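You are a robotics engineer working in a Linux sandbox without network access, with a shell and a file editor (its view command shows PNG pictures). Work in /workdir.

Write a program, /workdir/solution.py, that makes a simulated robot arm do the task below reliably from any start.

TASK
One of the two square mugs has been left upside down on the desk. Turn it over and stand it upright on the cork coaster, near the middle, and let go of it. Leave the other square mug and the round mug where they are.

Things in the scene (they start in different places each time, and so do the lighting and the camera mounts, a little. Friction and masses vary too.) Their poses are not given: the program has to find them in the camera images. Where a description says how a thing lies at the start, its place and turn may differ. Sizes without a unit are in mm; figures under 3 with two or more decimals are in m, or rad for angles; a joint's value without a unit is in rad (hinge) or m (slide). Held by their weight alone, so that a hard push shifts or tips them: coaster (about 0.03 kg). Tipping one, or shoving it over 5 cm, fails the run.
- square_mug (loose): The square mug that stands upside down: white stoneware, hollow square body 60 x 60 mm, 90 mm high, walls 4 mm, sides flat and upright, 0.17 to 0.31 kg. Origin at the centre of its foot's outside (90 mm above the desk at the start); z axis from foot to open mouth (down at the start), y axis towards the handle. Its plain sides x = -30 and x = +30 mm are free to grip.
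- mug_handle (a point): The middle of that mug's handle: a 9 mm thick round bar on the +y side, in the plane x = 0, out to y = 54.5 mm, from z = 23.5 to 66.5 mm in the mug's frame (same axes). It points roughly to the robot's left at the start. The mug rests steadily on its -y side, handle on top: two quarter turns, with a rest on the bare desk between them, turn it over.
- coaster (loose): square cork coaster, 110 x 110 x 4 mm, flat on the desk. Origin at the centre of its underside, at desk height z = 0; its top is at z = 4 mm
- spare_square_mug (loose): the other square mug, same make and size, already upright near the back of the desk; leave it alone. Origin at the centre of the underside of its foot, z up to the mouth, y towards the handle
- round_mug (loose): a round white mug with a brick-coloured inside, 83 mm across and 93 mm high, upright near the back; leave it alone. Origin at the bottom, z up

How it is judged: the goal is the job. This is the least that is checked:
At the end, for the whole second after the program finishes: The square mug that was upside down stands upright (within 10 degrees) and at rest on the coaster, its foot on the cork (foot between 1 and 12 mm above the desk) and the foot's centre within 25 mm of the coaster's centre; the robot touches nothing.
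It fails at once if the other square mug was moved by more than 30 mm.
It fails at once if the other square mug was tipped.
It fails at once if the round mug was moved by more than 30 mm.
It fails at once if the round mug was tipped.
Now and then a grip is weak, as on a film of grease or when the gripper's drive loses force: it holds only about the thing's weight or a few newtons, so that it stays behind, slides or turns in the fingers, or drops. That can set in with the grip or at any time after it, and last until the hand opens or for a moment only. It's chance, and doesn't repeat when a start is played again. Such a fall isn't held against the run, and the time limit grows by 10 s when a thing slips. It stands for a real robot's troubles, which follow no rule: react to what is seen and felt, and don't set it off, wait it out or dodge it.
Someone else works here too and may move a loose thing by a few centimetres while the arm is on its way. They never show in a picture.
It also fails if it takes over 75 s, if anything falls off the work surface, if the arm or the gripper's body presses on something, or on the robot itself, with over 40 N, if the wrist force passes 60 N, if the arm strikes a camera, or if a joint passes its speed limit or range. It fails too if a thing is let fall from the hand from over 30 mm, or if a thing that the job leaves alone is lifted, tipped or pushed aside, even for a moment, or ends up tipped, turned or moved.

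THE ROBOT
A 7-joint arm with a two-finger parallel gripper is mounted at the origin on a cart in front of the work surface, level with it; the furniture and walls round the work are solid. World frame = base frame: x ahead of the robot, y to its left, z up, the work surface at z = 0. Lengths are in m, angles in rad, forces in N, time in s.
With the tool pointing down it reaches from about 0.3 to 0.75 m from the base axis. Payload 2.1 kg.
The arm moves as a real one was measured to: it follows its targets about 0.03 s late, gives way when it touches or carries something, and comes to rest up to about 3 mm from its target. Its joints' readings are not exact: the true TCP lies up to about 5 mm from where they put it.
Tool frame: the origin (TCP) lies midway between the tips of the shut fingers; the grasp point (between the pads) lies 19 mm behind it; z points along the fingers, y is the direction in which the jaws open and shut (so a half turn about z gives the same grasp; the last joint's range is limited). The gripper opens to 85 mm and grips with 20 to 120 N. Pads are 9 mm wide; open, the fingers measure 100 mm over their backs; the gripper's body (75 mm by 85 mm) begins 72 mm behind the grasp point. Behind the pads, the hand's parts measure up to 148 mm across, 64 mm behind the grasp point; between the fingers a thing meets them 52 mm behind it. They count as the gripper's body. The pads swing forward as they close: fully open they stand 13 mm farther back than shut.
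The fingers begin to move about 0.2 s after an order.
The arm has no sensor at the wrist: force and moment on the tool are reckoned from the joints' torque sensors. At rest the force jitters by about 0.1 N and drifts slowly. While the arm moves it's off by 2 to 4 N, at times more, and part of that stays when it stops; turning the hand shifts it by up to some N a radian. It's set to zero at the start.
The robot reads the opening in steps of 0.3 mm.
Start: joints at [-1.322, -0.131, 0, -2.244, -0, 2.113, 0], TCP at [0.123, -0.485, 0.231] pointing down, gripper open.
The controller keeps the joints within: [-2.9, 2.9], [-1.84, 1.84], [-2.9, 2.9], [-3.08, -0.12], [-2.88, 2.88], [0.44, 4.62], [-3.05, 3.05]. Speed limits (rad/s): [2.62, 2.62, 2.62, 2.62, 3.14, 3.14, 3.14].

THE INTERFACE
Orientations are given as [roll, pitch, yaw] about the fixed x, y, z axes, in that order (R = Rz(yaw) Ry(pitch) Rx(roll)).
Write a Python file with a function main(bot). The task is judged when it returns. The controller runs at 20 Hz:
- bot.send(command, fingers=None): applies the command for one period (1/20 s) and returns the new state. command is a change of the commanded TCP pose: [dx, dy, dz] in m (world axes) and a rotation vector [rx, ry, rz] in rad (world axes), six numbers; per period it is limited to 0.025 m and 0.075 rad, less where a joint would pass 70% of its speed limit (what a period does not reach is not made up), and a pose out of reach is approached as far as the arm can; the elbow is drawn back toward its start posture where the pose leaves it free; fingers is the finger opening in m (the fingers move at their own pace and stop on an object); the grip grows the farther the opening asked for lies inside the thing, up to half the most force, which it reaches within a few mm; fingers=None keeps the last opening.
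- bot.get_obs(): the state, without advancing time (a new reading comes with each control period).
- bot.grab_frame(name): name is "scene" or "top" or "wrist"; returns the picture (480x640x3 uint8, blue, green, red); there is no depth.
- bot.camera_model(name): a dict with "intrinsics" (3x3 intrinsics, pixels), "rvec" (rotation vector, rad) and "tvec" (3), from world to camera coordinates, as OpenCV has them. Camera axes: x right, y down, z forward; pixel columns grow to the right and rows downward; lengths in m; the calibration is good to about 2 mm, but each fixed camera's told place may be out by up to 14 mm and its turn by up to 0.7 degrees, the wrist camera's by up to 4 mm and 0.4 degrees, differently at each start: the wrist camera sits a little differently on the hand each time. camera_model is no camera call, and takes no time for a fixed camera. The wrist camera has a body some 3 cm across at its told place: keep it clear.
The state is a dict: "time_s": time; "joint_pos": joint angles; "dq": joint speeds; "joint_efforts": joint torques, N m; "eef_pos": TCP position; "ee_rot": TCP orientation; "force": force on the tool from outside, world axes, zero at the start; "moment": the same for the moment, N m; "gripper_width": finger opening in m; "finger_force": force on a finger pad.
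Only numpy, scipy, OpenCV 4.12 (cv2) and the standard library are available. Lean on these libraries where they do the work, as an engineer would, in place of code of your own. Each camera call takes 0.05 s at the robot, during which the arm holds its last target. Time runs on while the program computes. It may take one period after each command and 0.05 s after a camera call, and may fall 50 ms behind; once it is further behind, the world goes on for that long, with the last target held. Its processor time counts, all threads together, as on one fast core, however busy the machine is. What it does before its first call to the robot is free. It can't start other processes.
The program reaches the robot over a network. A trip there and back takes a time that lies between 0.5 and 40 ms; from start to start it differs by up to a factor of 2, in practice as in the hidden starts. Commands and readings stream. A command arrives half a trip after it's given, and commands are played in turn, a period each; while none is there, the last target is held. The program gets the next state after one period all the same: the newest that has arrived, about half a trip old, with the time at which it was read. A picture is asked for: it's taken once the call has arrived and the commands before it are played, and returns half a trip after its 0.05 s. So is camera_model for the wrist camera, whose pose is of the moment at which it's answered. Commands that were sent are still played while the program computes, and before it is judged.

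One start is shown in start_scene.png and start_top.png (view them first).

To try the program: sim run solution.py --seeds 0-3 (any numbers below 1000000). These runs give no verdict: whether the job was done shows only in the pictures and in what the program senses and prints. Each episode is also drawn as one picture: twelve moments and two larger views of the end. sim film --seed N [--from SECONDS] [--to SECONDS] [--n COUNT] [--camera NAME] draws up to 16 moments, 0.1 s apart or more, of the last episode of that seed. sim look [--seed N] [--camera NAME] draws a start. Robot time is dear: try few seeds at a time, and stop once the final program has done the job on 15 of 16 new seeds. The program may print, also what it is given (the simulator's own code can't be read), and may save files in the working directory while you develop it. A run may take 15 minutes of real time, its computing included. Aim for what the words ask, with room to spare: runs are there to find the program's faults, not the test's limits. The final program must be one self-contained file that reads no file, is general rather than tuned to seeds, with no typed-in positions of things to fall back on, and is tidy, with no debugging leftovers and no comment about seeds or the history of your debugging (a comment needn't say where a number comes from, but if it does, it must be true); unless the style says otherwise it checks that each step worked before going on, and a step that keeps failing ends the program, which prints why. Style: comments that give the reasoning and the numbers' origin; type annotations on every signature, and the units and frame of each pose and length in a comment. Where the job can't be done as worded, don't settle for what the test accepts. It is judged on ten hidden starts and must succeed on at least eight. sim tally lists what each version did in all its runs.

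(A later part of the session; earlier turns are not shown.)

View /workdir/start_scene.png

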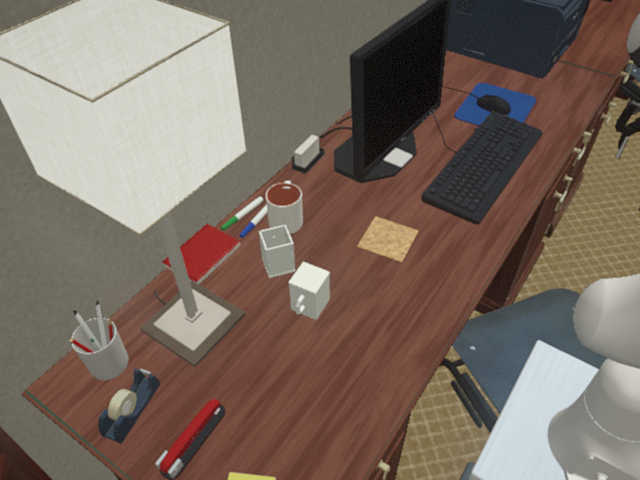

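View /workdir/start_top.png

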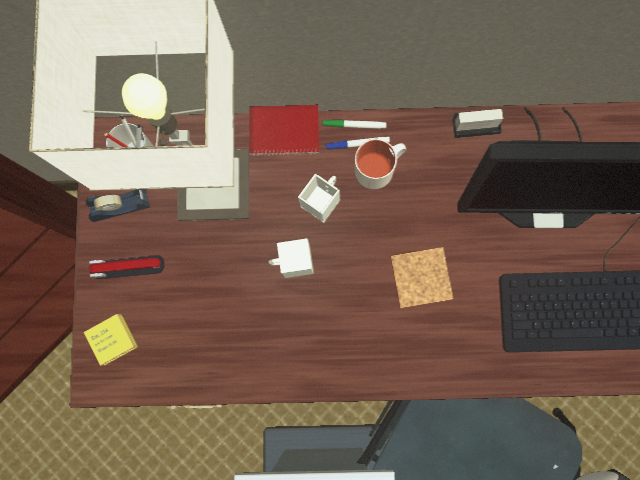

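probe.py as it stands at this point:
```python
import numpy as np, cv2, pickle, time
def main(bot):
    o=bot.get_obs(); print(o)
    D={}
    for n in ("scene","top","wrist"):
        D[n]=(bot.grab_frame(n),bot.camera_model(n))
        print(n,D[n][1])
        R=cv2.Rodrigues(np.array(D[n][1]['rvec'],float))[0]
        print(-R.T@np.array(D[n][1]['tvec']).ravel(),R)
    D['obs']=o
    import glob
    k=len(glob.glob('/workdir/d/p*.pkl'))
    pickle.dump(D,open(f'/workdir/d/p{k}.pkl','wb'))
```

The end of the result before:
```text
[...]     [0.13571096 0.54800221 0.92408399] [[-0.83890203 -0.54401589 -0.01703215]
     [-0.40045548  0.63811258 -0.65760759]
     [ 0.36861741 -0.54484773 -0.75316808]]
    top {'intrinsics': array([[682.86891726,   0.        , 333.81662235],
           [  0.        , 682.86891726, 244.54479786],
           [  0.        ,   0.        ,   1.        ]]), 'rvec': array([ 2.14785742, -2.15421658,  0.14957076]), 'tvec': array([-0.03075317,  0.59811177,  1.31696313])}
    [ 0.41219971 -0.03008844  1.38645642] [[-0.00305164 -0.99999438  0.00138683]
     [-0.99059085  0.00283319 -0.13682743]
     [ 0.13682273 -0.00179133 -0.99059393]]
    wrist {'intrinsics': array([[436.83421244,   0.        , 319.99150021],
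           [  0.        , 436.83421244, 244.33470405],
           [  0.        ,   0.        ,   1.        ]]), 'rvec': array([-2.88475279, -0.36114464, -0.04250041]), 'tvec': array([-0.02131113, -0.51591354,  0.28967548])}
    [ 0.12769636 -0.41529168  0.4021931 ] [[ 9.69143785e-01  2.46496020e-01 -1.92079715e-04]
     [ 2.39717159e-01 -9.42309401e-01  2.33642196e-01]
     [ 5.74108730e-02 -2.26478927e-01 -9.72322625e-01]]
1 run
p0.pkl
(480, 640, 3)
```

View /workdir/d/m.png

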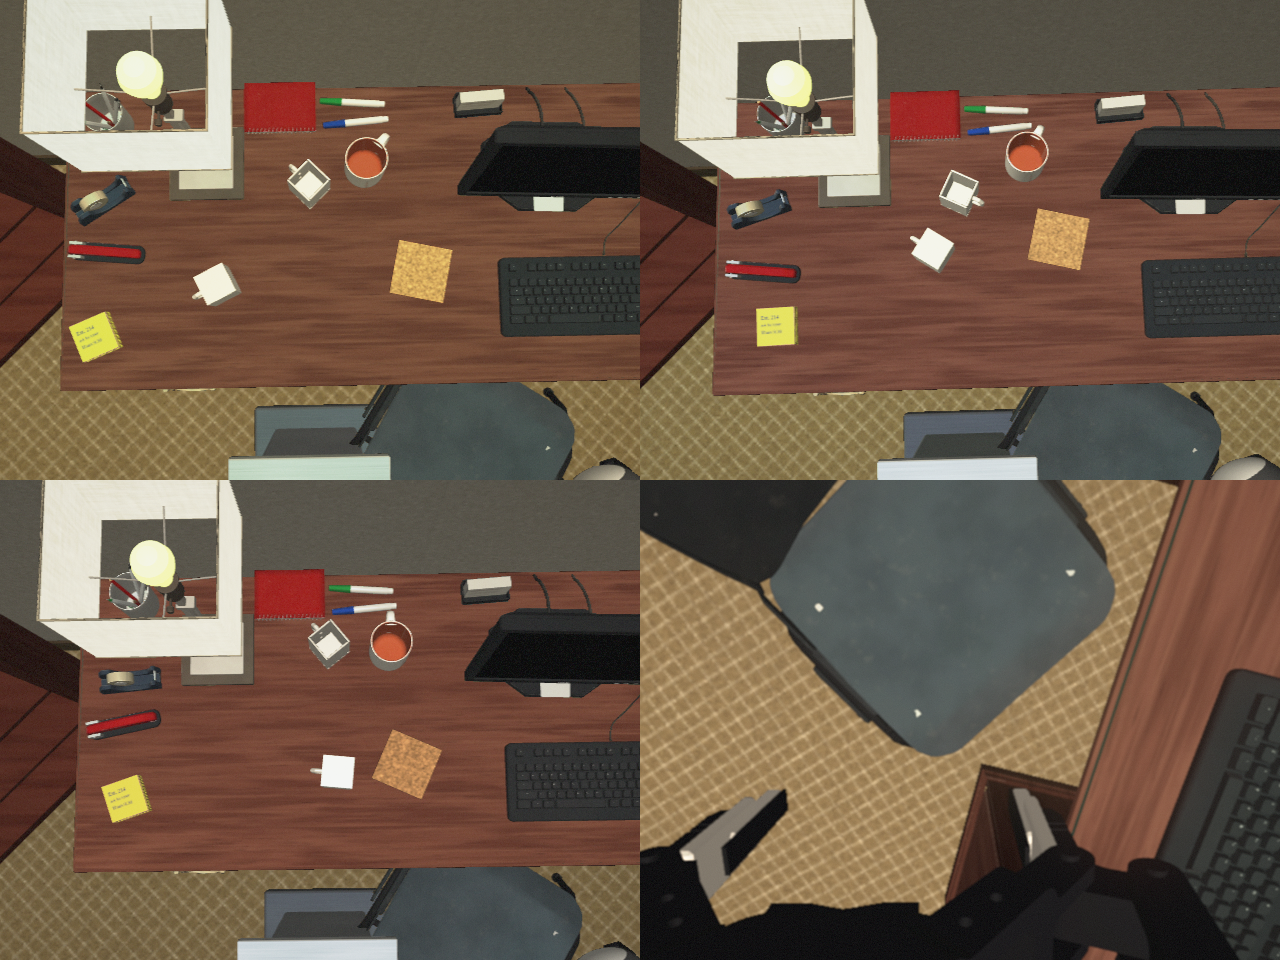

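```bash
cd /workdir; for s in $(seq 4 23); do sim look --seed $s --camera top; done >/dev/null; ls pics | wc -l
python3 -c "
import cv2,numpy as np
ims=[cv2.imread(f'pics/look_{i}.png')[70:410,60:540] for i in range(6,26)]
cv2.imwrite('d/m.png',np.vstack([np.hstack(ims[i:i+4]) for i in range(0,20,4)]))"
cat > kin.py <<'E'
import numpy as np
from scipy.spatial.transform import Rotation as Ro
DH=[(0,.333,0),(0,0,-np.pi/2),(0,.316,np.pi/2),(.0825,0,np.pi/2),(-.0825,.384,-np.pi/2),(0,0,np.pi/2),(.088,0,np.pi/2)]
def frames(q):
    T=np.eye(4);F=[]
    for (a,d,al),t in zip(DH,q):
        c,s,ca,sa=np.cos(t),np.sin(t),np.cos(al),np.sin(al)
        T=T@np.array([[c,-s,0,a],[s*ca,c*ca,-sa,-d*sa],[s*sa,c*sa,ca,d*ca],[0,0,0,1]]);F.append(T)
    return F
E
python3 -c "
from kin import *
import pickle,cv2
np.set_printoptions(precision=4,suppress=True)
D=pickle.load(open('d/p0.pkl','rb'));o=D['obs']
T=np.eye(4);T[:3,:3]=Ro.from_euler('xyz',o['ee_rot']).as_matrix();T[:3,3]=o['eef_pos']
print(np.linalg.inv(frames(o['joint_pos'])[-1])@T);print(T)
m=D['wrist'][1];C=np.eye(4);C[:3,:3]=cv2.Rodrigues(m['rvec'])[0];C[:3,3]=m['tvec']
print(np.linalg.inv(C@T))
"
```

View /workdir/d/m.png

View /workdir/pics/look_5.png

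```text
25
[[ 1.      0.     -0.     -0.    ]
 [-0.      1.     -0.     -0.    ]
 [ 0.      0.      1.      0.2984]
 [ 0.      0.      0.      1.    ]]
[[ 0.2463 -0.9692 -0.0004  0.1229]
 [-0.9692 -0.2463  0.0012 -0.4839]
 [-0.0012  0.0001 -1.      0.2306]
 [ 0.      0.      0.      1.    ]]
[[-0.0002  0.972   0.2348 -0.0656]
 [-1.     -0.0003  0.0001 -0.0215]
 [ 0.0001 -0.2348  0.972  -0.1715]
 [ 0.      0.      0.      1.    ]]
```

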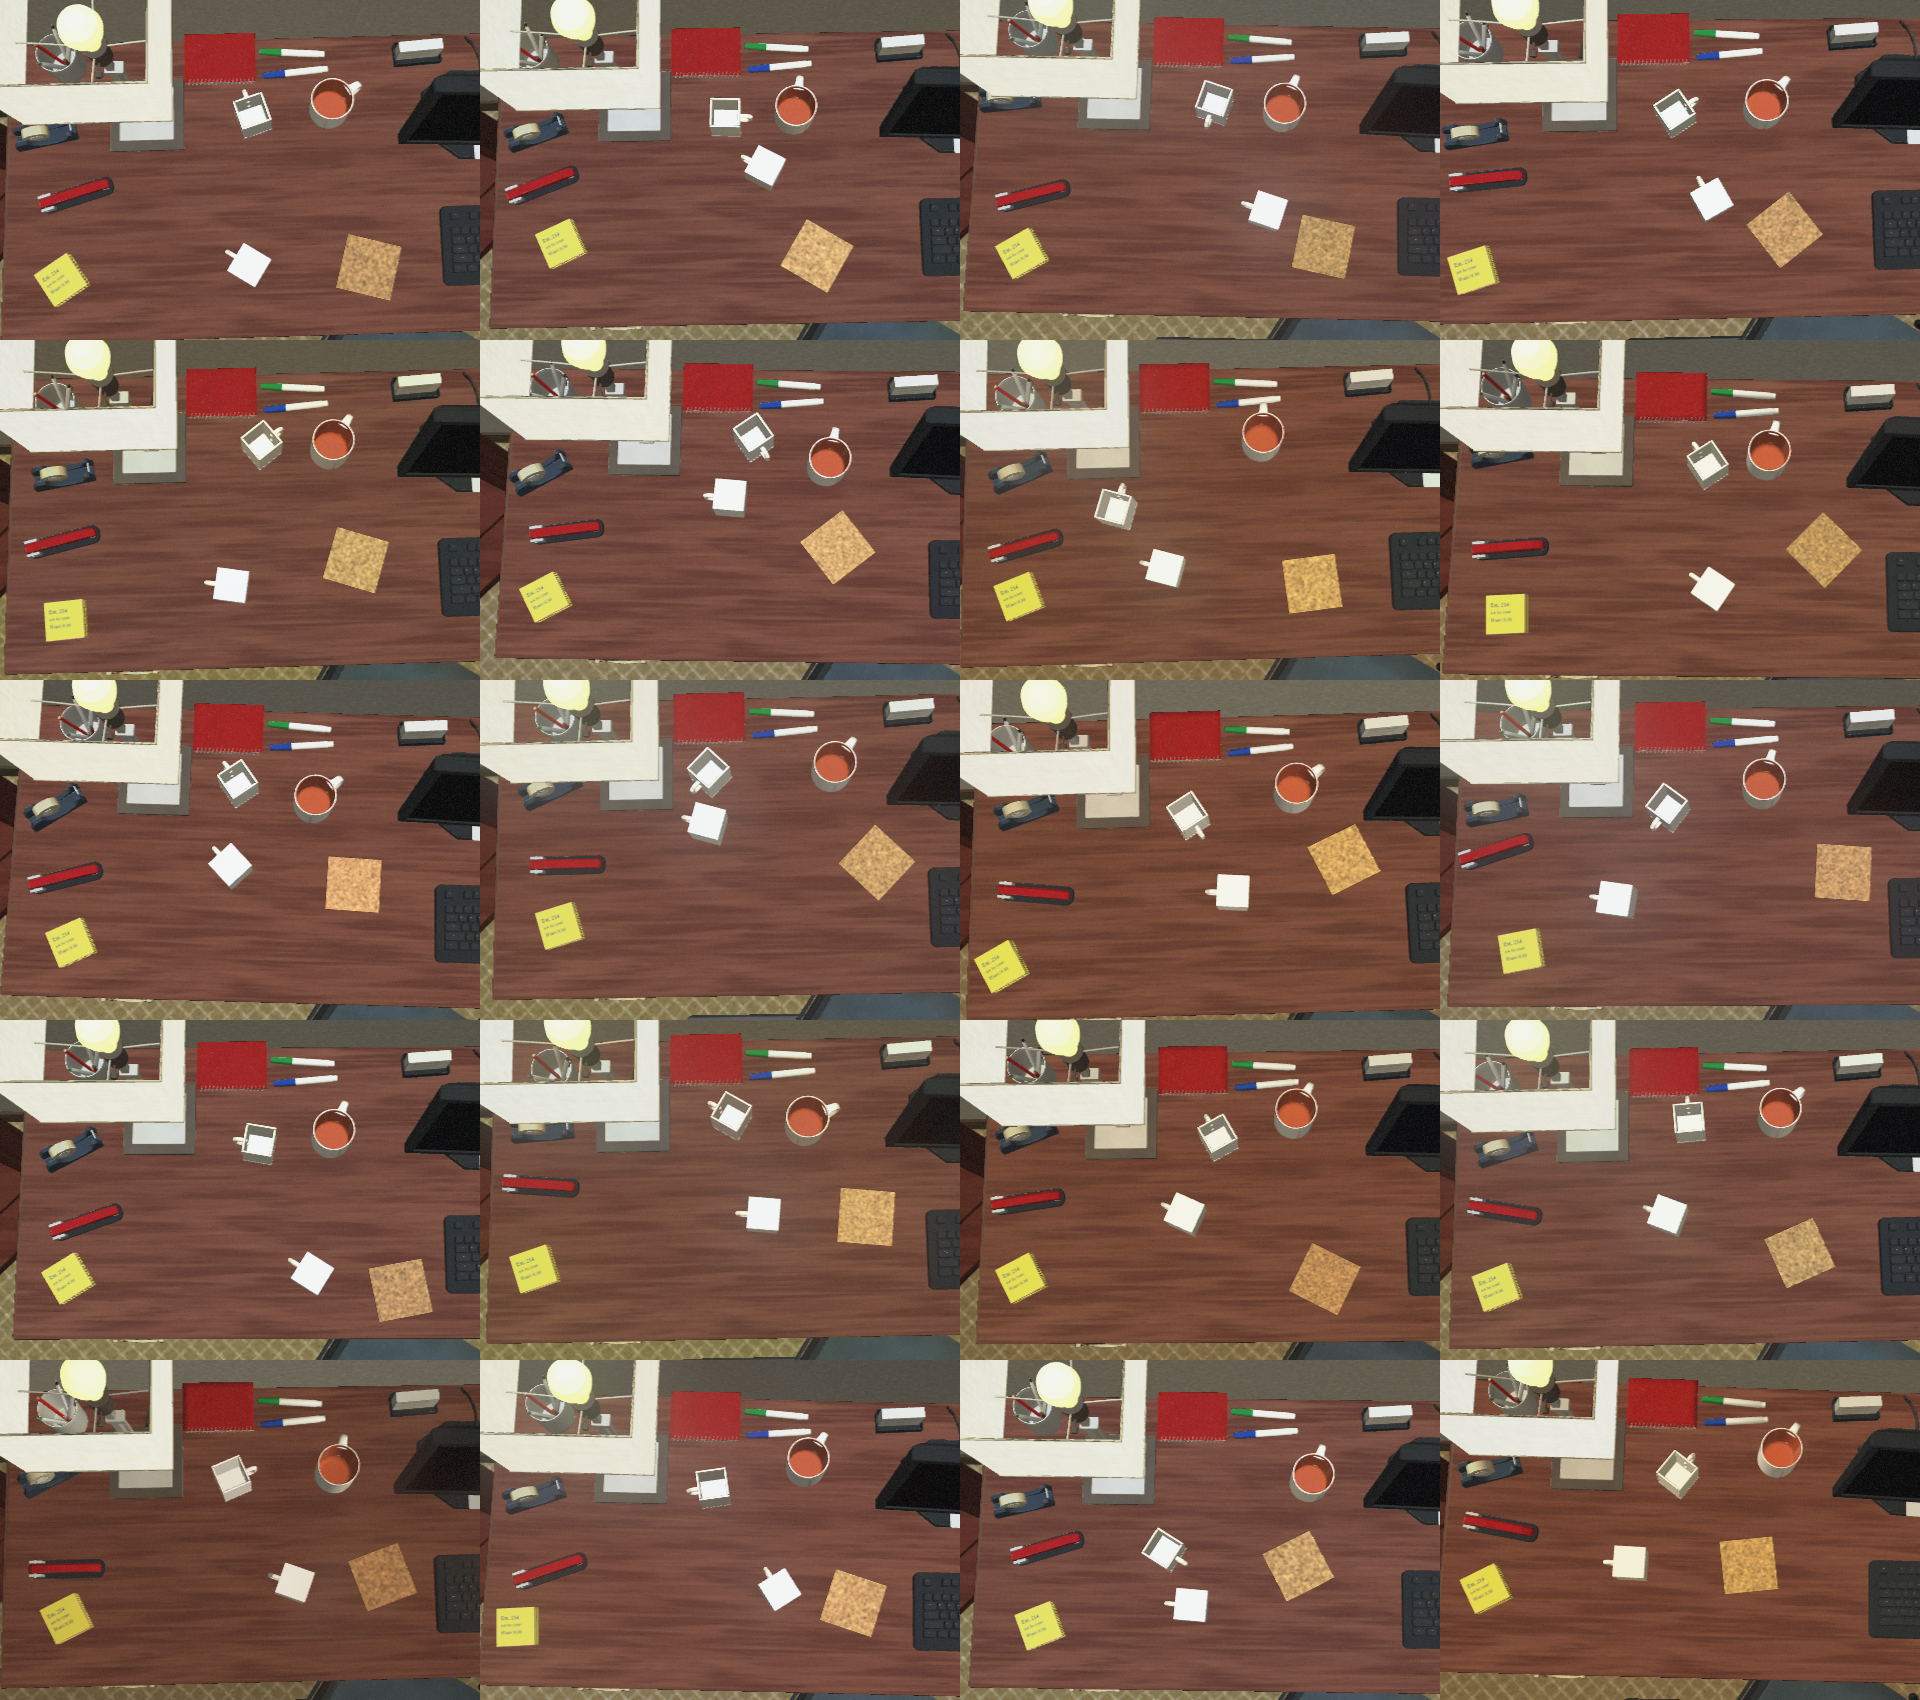

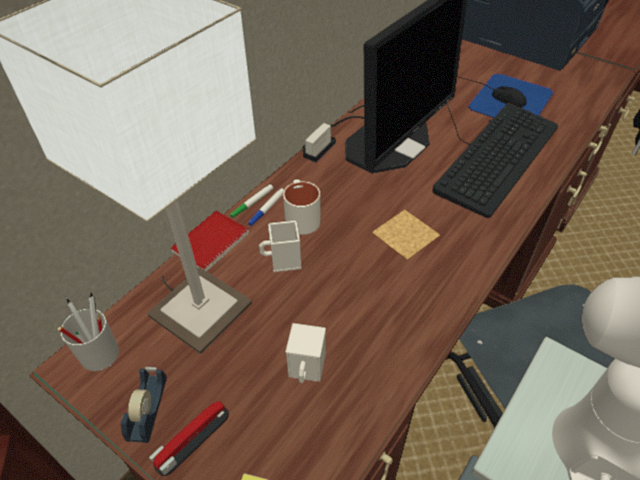

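```bash
cd /workdir; sed -i '/print/d; s/^    D={}/    o=bot.get_obs(); D={}/' probe.py; cat probe.py; for s in 1 5 6 7 10 17 20 22; do sim run probe.py --seeds $s-$s | head -1; done; ls d
python3 -c "
import cv2,numpy as np,pickle
ims=[pickle.load(open(f'd/p{i}.pkl','rb'))['scene'][0] for i in range(9)]
cv2.imwrite('d/m.png',np.vstack([np.hstack(ims[i:i+3]) for i in range(0,9,3)]))"
```

View /workdir/d/m.png

```text
import numpy as np, cv2, pickle, time
def main(bot):
    o=bot.get_obs(); D={}
    for n in ("scene","top","wrist"):
        D[n]=(bot.grab_frame(n),bot.camera_model(n))
        R=cv2.Rodrigues(np.array(D[n][1]['rvec'],float))[0]
    D['obs']=o
    import glob
    k=len(glob.glob('/workdir/d/p*.pkl'))
    pickle.dump(D,open(f'/workdir/d/p{k}.pkl','wb'))
seed 1: ran (1.47 s)
seed 5: ran (1.48 s)
seed 6: ran (1.47 s)
seed 7: ran (1.47 s)
seed 10: ran (1.47 s)
seed 17: ran (1.47 s)
seed 20: ran (1.47 s)
seed 22: ran (1.47 s)
m.png
p0.pkl
p1.pkl
p2.pkl
p3.pkl
p4.pkl
p5.pkl
p6.pkl
p7.pkl
p8.pkl
```

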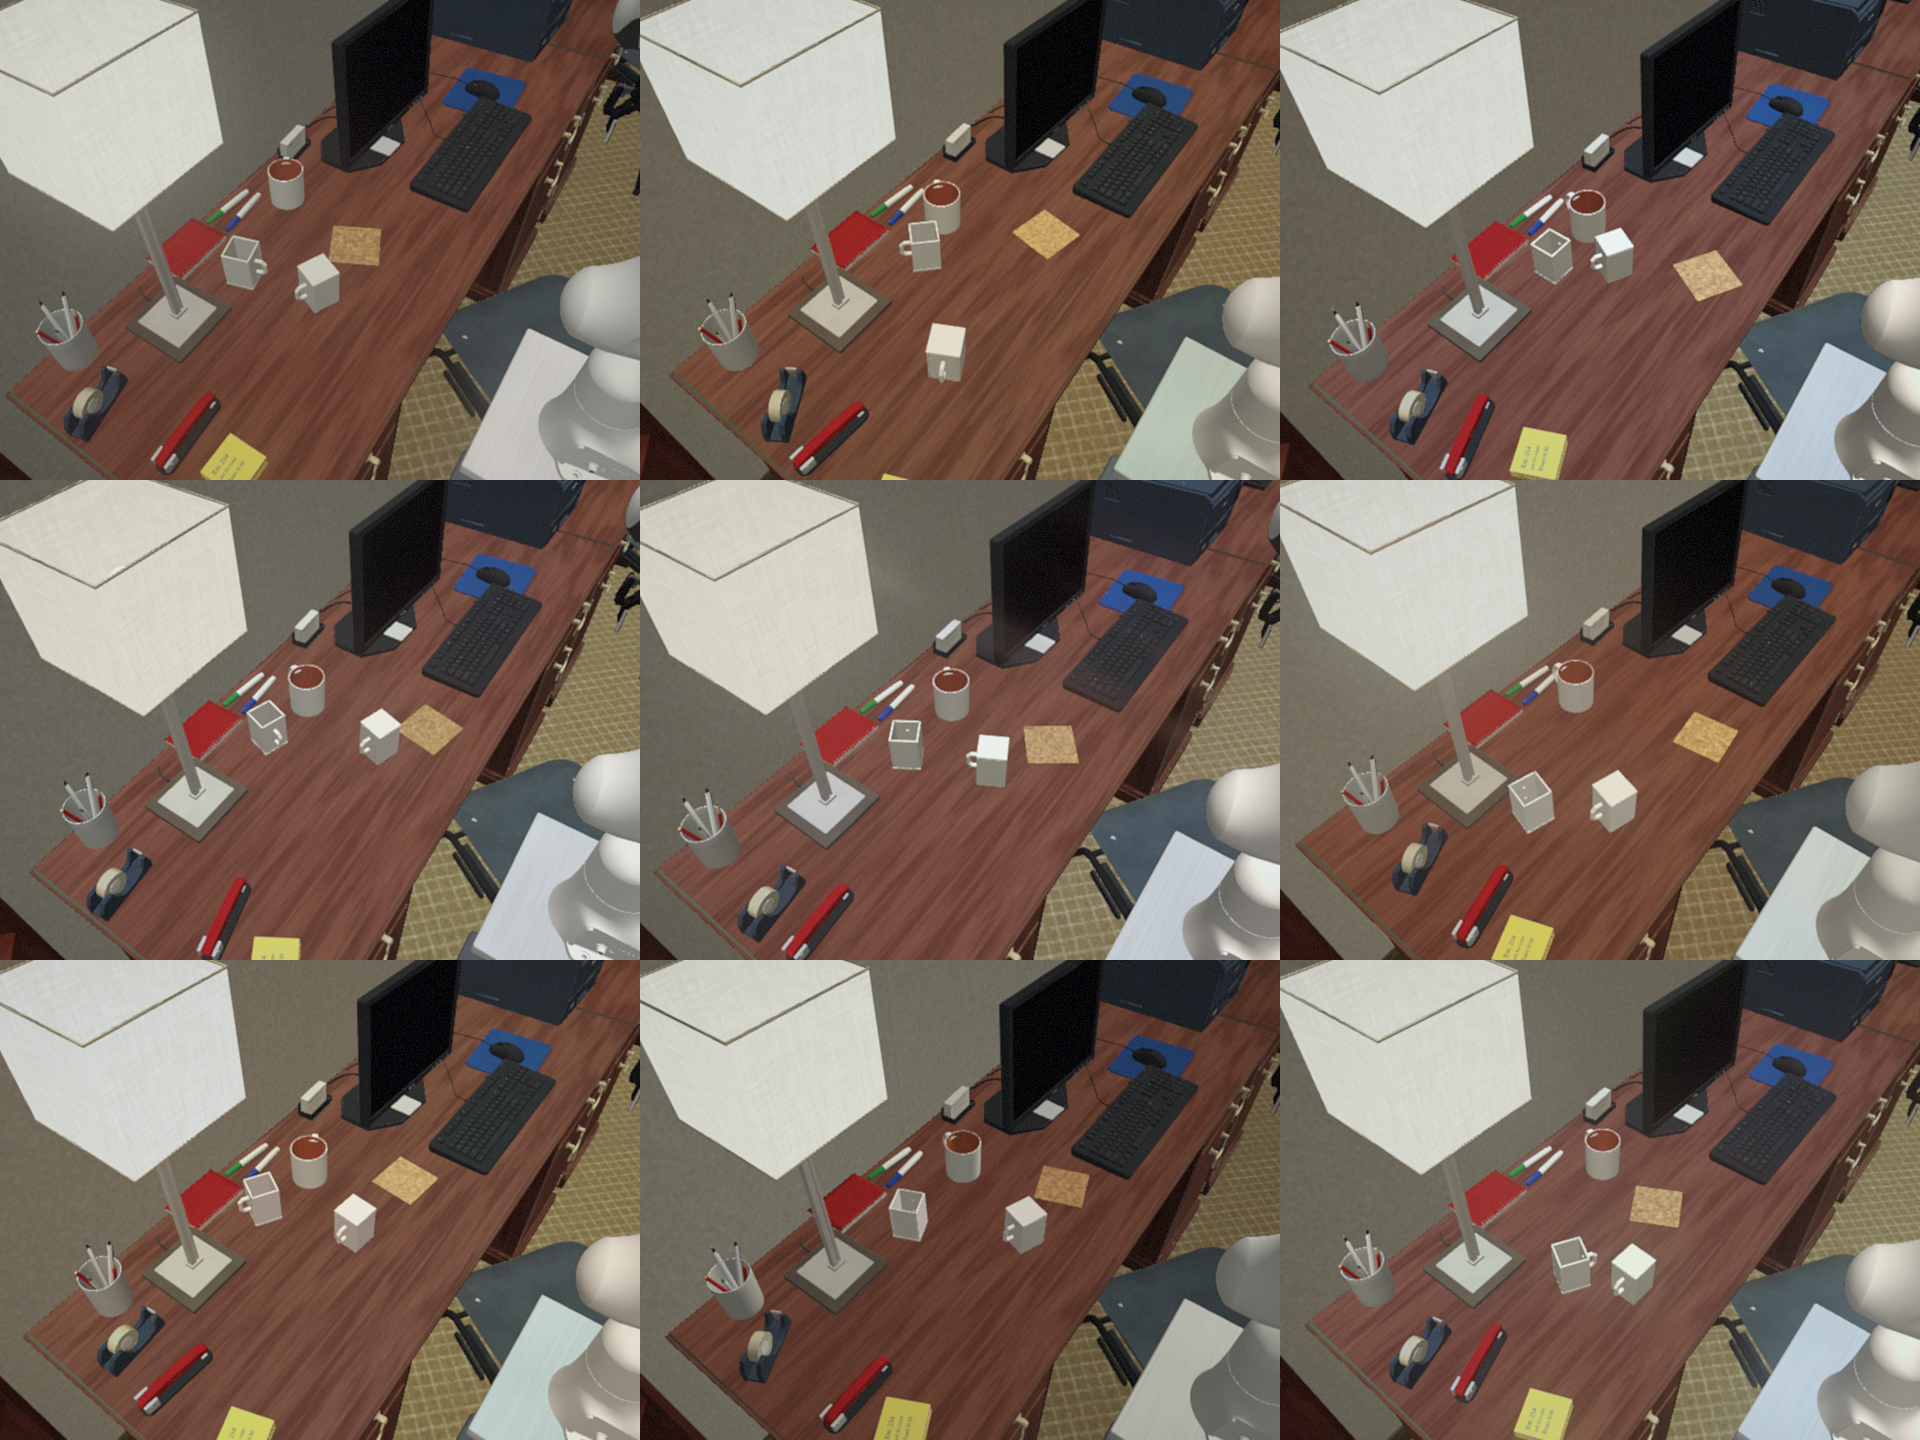

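```bash
cd /workdir; sim run probe.py --seeds 13-13 | head -1; cat > t1.py <<'E'
import cv2,numpy as np,pickle
out=[]
for i in (0,4,7,9):
    D=pickle.load(open(f'd/p{i}.pkl','rb'))
    row=[]
    for n in ('top','scene'):
        im=D[n][0]; f=np.log(cv2.GaussianBlur(im,(0,0),.7).astype(np.float32)+4)
        a=f[...,2]-f[...,1]; b=f[...,1]-f[...,0]
        H=np.histogram2d(a.ravel(),b.ravel(),bins=[240,240],range=[[-.3,.9],[-.3,.9]])[0]
        H=cv2.resize(np.uint8(np.clip(np.log1p(H)*40,0,255)),(480,480),interpolation=0)
        H=cv2.cvtColor(H,cv2.COLOR_GRAY2BGR)
        for k in range(0,480,40): H[k,:,2]=120;H[:,k,2]=120
        row+= [im[:,80:560],H]
    out.append(np.hstack(row))
cv2.imwrite('d/m.png',np.vstack(out))
E
python3 t1.py
```

View /workdir/d/m.png

```text
seed 13: ran (1.48 s)
```

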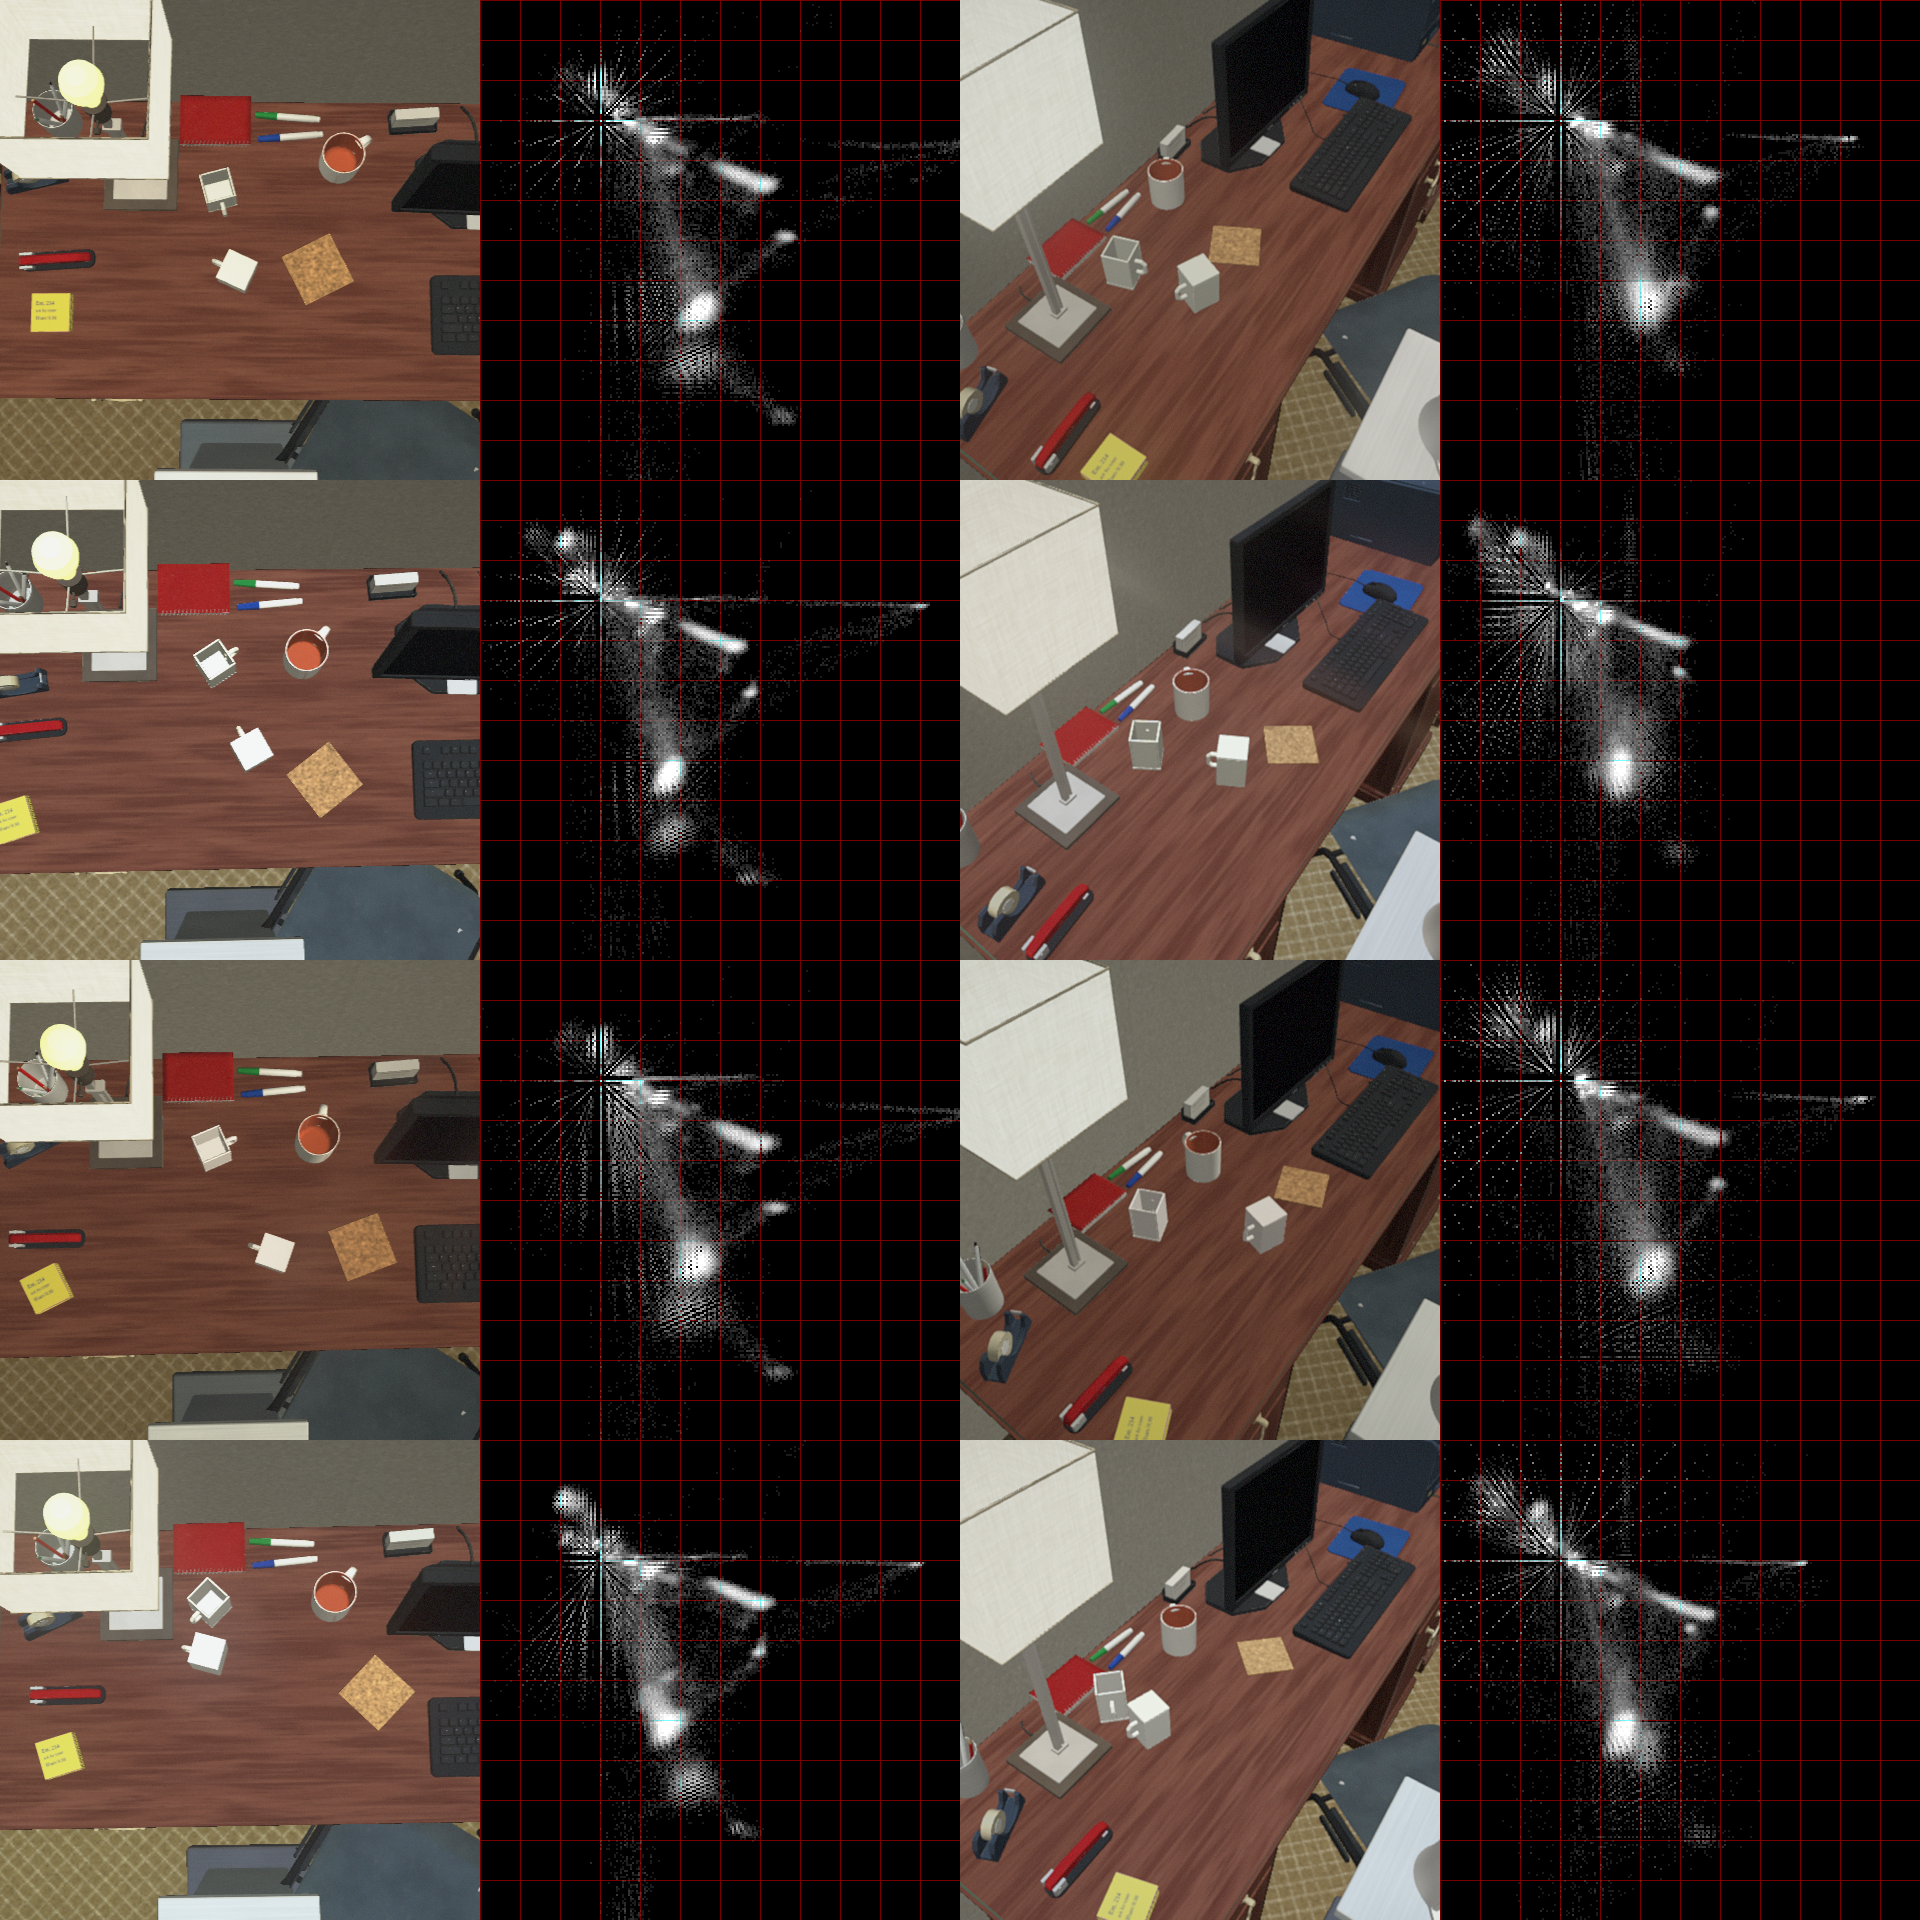

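```bash
cd /workdir; cat > vis.py <<'E'
import cv2, numpy as np
from scipy.optimize import least_squares
from scipy.spatial.transform import Rotation as Ro
def pose(R=np.eye(3),p=(0,0,0)):
    T=np.eye(4);T[:3,:3]=R;T[:3,3]=p;return T
def ap(T,P): return P@T[:3,:3].T+T[:3,3]
def rz(a): return Ro.from_rotvec([0,0,a]).as_matrix()
def rx(a): return Ro.from_rotvec([a,0,0]).as_matrix()
def box(x,y,z): return np.array([[a*x,b*y,c*z] for a in(-1,1) for b in(-1,1) for c in(-1,1)])
MUG=box(.03,.03,.045)
HANDLE=np.array([[0,.03,-.0215],[0,.047,-.0215],[0,.05,-.017],[0,.05,.017],[0,.047,.0215],[0,.03,.0215]])
class View:
    def __init__(s,im,K,Tcw,ref=None):
        s.im=im;s.K=K;s.T=Tcw;s.eye=np.linalg.inv(Tcw)[:3,3]
        f=np.log(cv2.GaussianBlur(im,(0,0),.8).astype(np.float32)+4)
        a=f[...,2]-f[...,1]; b=f[...,1]-f[...,0]
        sel=(a>.3)&(a<.6)&(b>0)&(b<.35)
        a0,b0=np.median(a[sel]),np.median(b[sel])
        a=a-a0;b=b-b0
        lit=f.max(2)>np.log(50)
        s.cork=lit&(b>.11)&(b<.4)&(a<-.09)&(a>-.29)
        s.wood=lit&~s.cork&(a>-.22)&(a<.13)&(abs(b)<.16)
        s.white=(f[...,1]>np.log(60))&(a<=-.22)&(a>-.6)&(b<.08)&(b>-.35)
        k=np.ones((3,3),np.uint8)
        s.cork=cv2.morphologyEx(np.uint8(s.cork),cv2.MORPH_OPEN,k)>0
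        bg=np.uint8(s.wood|s.cork)
        e=s.white&(cv2.dilate(np.uint8(s.white)^1,cv2.getStructuringElement(cv2.MORPH_CROSS,(3,3)))>0)&(cv2.dilate(bg,np.ones((5,5),np.uint8))>0)
        s.edge=np.argwhere(e)[:,::-1].astype(float)
    def proj(s,P):
        c=ap(s.T,P);return (c@s.K.T)[:,:2]/c[:,2:],c[:,2]
    def back(s,uv,z):
        d=s.T[:3,:3].T@np.linalg.solve(s.K,[*uv,1]);return s.eye+d*(z-s.eye[2])/d[2]
def sd(v,T,E):
    uv,z=v.proj(ap(T,np.vstack([MUG,HANDLE])))
    h=uv[cv2.convexHull(np.float32(uv[:8]),returnPoints=False)[:,0]]
    t=np.roll(h,-1,0)-h;n=np.c_[t[:,1],-t[:,0]]/np.linalg.norm(t,axis=1)[:,None]
    d=(E@n.T-(h*n).sum(1)).max(1)
    A=uv[8:-1];t=np.diff(uv[8:],axis=0);w=E[:,None]-A
    u=np.clip((w*t).sum(2)/((t*t).sum(1)+1e-9),0,1)
    dh=np.linalg.norm(w-u[...,None]*t,axis=2).min(1)-.0045*v.K[0,0]/z[8:].mean()
    return np.minimum(d,dh)*z.mean()/v.K[0,0]
def fit(v,T,zs=1e-4):
    for gate,fs in((.025,.004),(.005,.001)):
        d=sd(v,T,v.edge);E=v.edge[abs(d)<gate];E=E[::len(E)//250+1]
        T0=T
        mk=lambda x:pose(rz(x[3]*20)@T0[:3,:3],T0[:3,3]+x[:3])
        r=least_squares(lambda x:np.r_[sd(v,mk(x),E),x[2]*.001/zs],np.zeros(4),loss='cauchy',f_scale=fs,diff_step=None,x_scale=.005,max_nfev=20)
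        T=mk(r.x)
    return T,np.mean(abs(r.fun)<.0015)*len(E)
def draw(im,v,T,c=(0,255,0)):
    uv,z=v.proj(ap(T,np.vstack([MUG,HANDLE])));uv=np.int32(uv*16)
    for i in range(8):
        for k in(1,2,4):
            if not i&k: cv2.line(im,tuple(map(int,uv[i])),tuple(map(int,uv[i|k])),c,1,cv2.LINE_AA,4)
    cv2.polylines(im,[uv[8:]],False,c,1,cv2.LINE_AA,4)
def ext(m): return pose(cv2.Rodrigues(m['rvec'])[0],m['tvec'])
E
cat > t2.py <<'E'
from vis import *
import pickle
out=[]
for i in (0,5,7,9):
    D=pickle.load(open(f'd/p{i}.pkl','rb'));row=[]
    for n in('top','scene'):
        v=View(D[n][0],D[n][1]['intrinsics'],ext(D[n][1]))
        m=np.zeros_like(v.im);m[v.wood]=(0,0,120);m[v.cork]=(0,200,255);m[v.white]=255
        row.append(m)
        if n=='top' and i==0:
            T,s=fit(v,pose(rz(-.4)@np.diag([-1,1,-1.]),v.back((317,270),.09)-[0,0,.045]));print(T,s,v.back((397,269),0))
    out.append(np.hstack(row))
cv2.imwrite('d/m.png',np.vstack(out))
E
python3 t2.py
```

View /workdir/d/m.png

```text
[[-0.90971426  0.41523484  0.          0.54459111]
 [ 0.41523484  0.90971426  0.          0.00134833]
 [ 0.          0.         -1.          0.04500418]
 [ 0.          0.          0.          1.        ]] 133.0074074074074 [ 0.55297417 -0.1613226   0.        ]
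```

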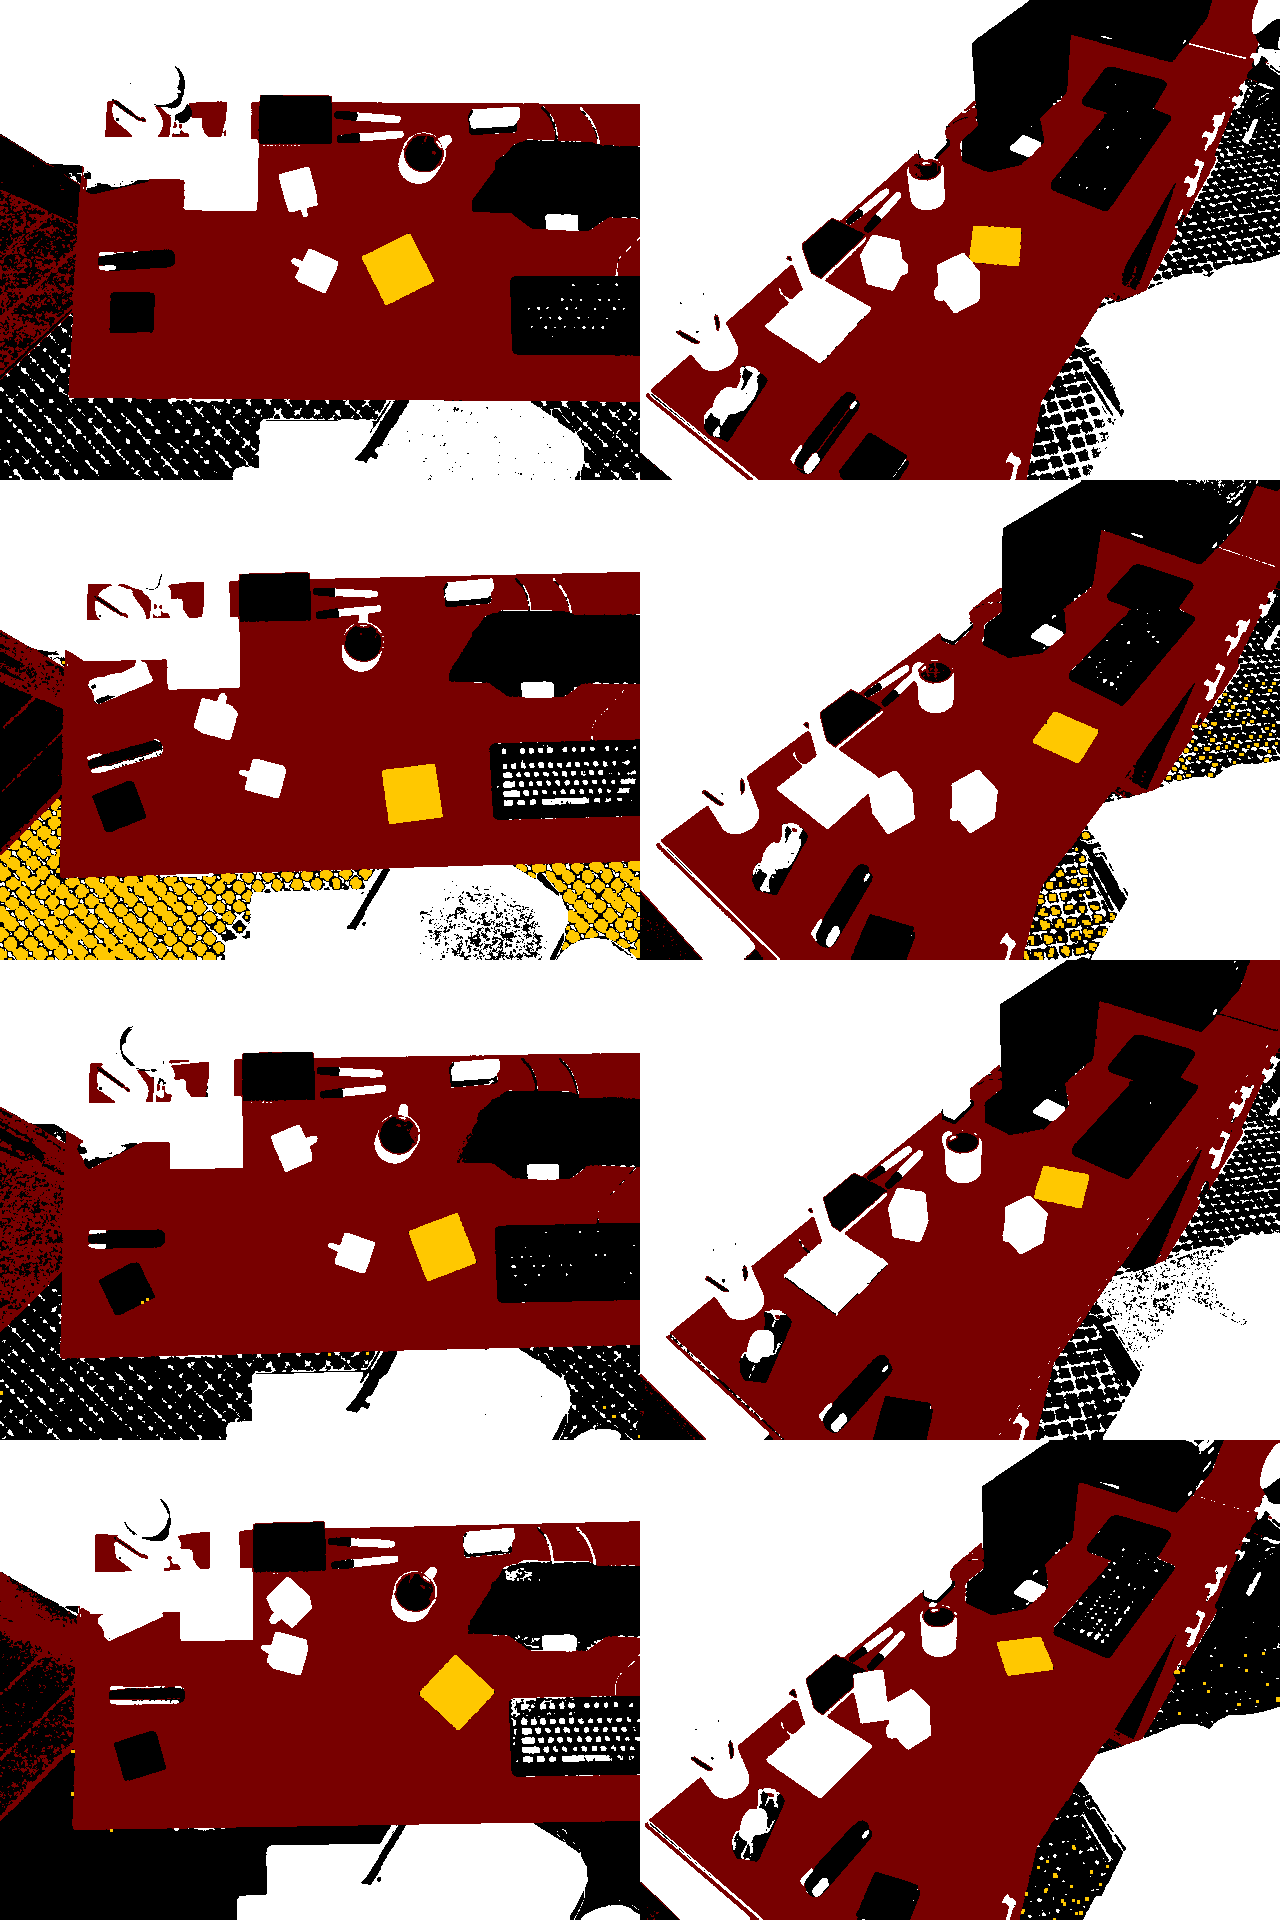

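```bash
cd /workdir; cat > t3.py <<'E'
from vis import *
import pickle
from scipy import ndimage as ni
out=[]
for i in (0,5,7,9):
    D=pickle.load(open(f'd/p{i}.pkl','rb'))
    V=[View(D[n][0],D[n][1]['intrinsics'],ext(D[n][1])) for n in('top','scene')]
    G=np.stack(np.meshgrid(np.arange(.3,.85,.01),np.arange(-.6,.6,.01),np.arange(0.005,.7,.01),indexing='ij'),-1)
    occ=np.ones(G.shape[:3],bool)
    for v in V:
        uv,z=v.proj(G.reshape(-1,3));u=np.int32(uv)
        ins=(u[:,0]>=0)&(u[:,0]<640)&(u[:,1]>=0)&(u[:,1]<480)
        free=(v.wood|v.cork)[u[:,1].clip(0,479),u[:,0].clip(0,639)]&ins
        occ&=~free.reshape(occ.shape)
    row=[]
    for k in (4,12,20,28,36,44):
        row.append(np.pad(cv2.resize(np.uint8(occ[::-1,::-1,k]*255),None,fx=2.5,fy=2.5,interpolation=0),3,constant_values=128))
    out.append(np.hstack(row))
cv2.imwrite('d/m.png',np.vstack(out))
cv2.imwrite('d/a.png',cv2.resize(np.hstack([D['top'][0],D['scene'][0]]),None,fx=1.5,fy=1.5))
E
python3 t3.py
```

View /workdir/d/m.png

View /workdir/d/a.png

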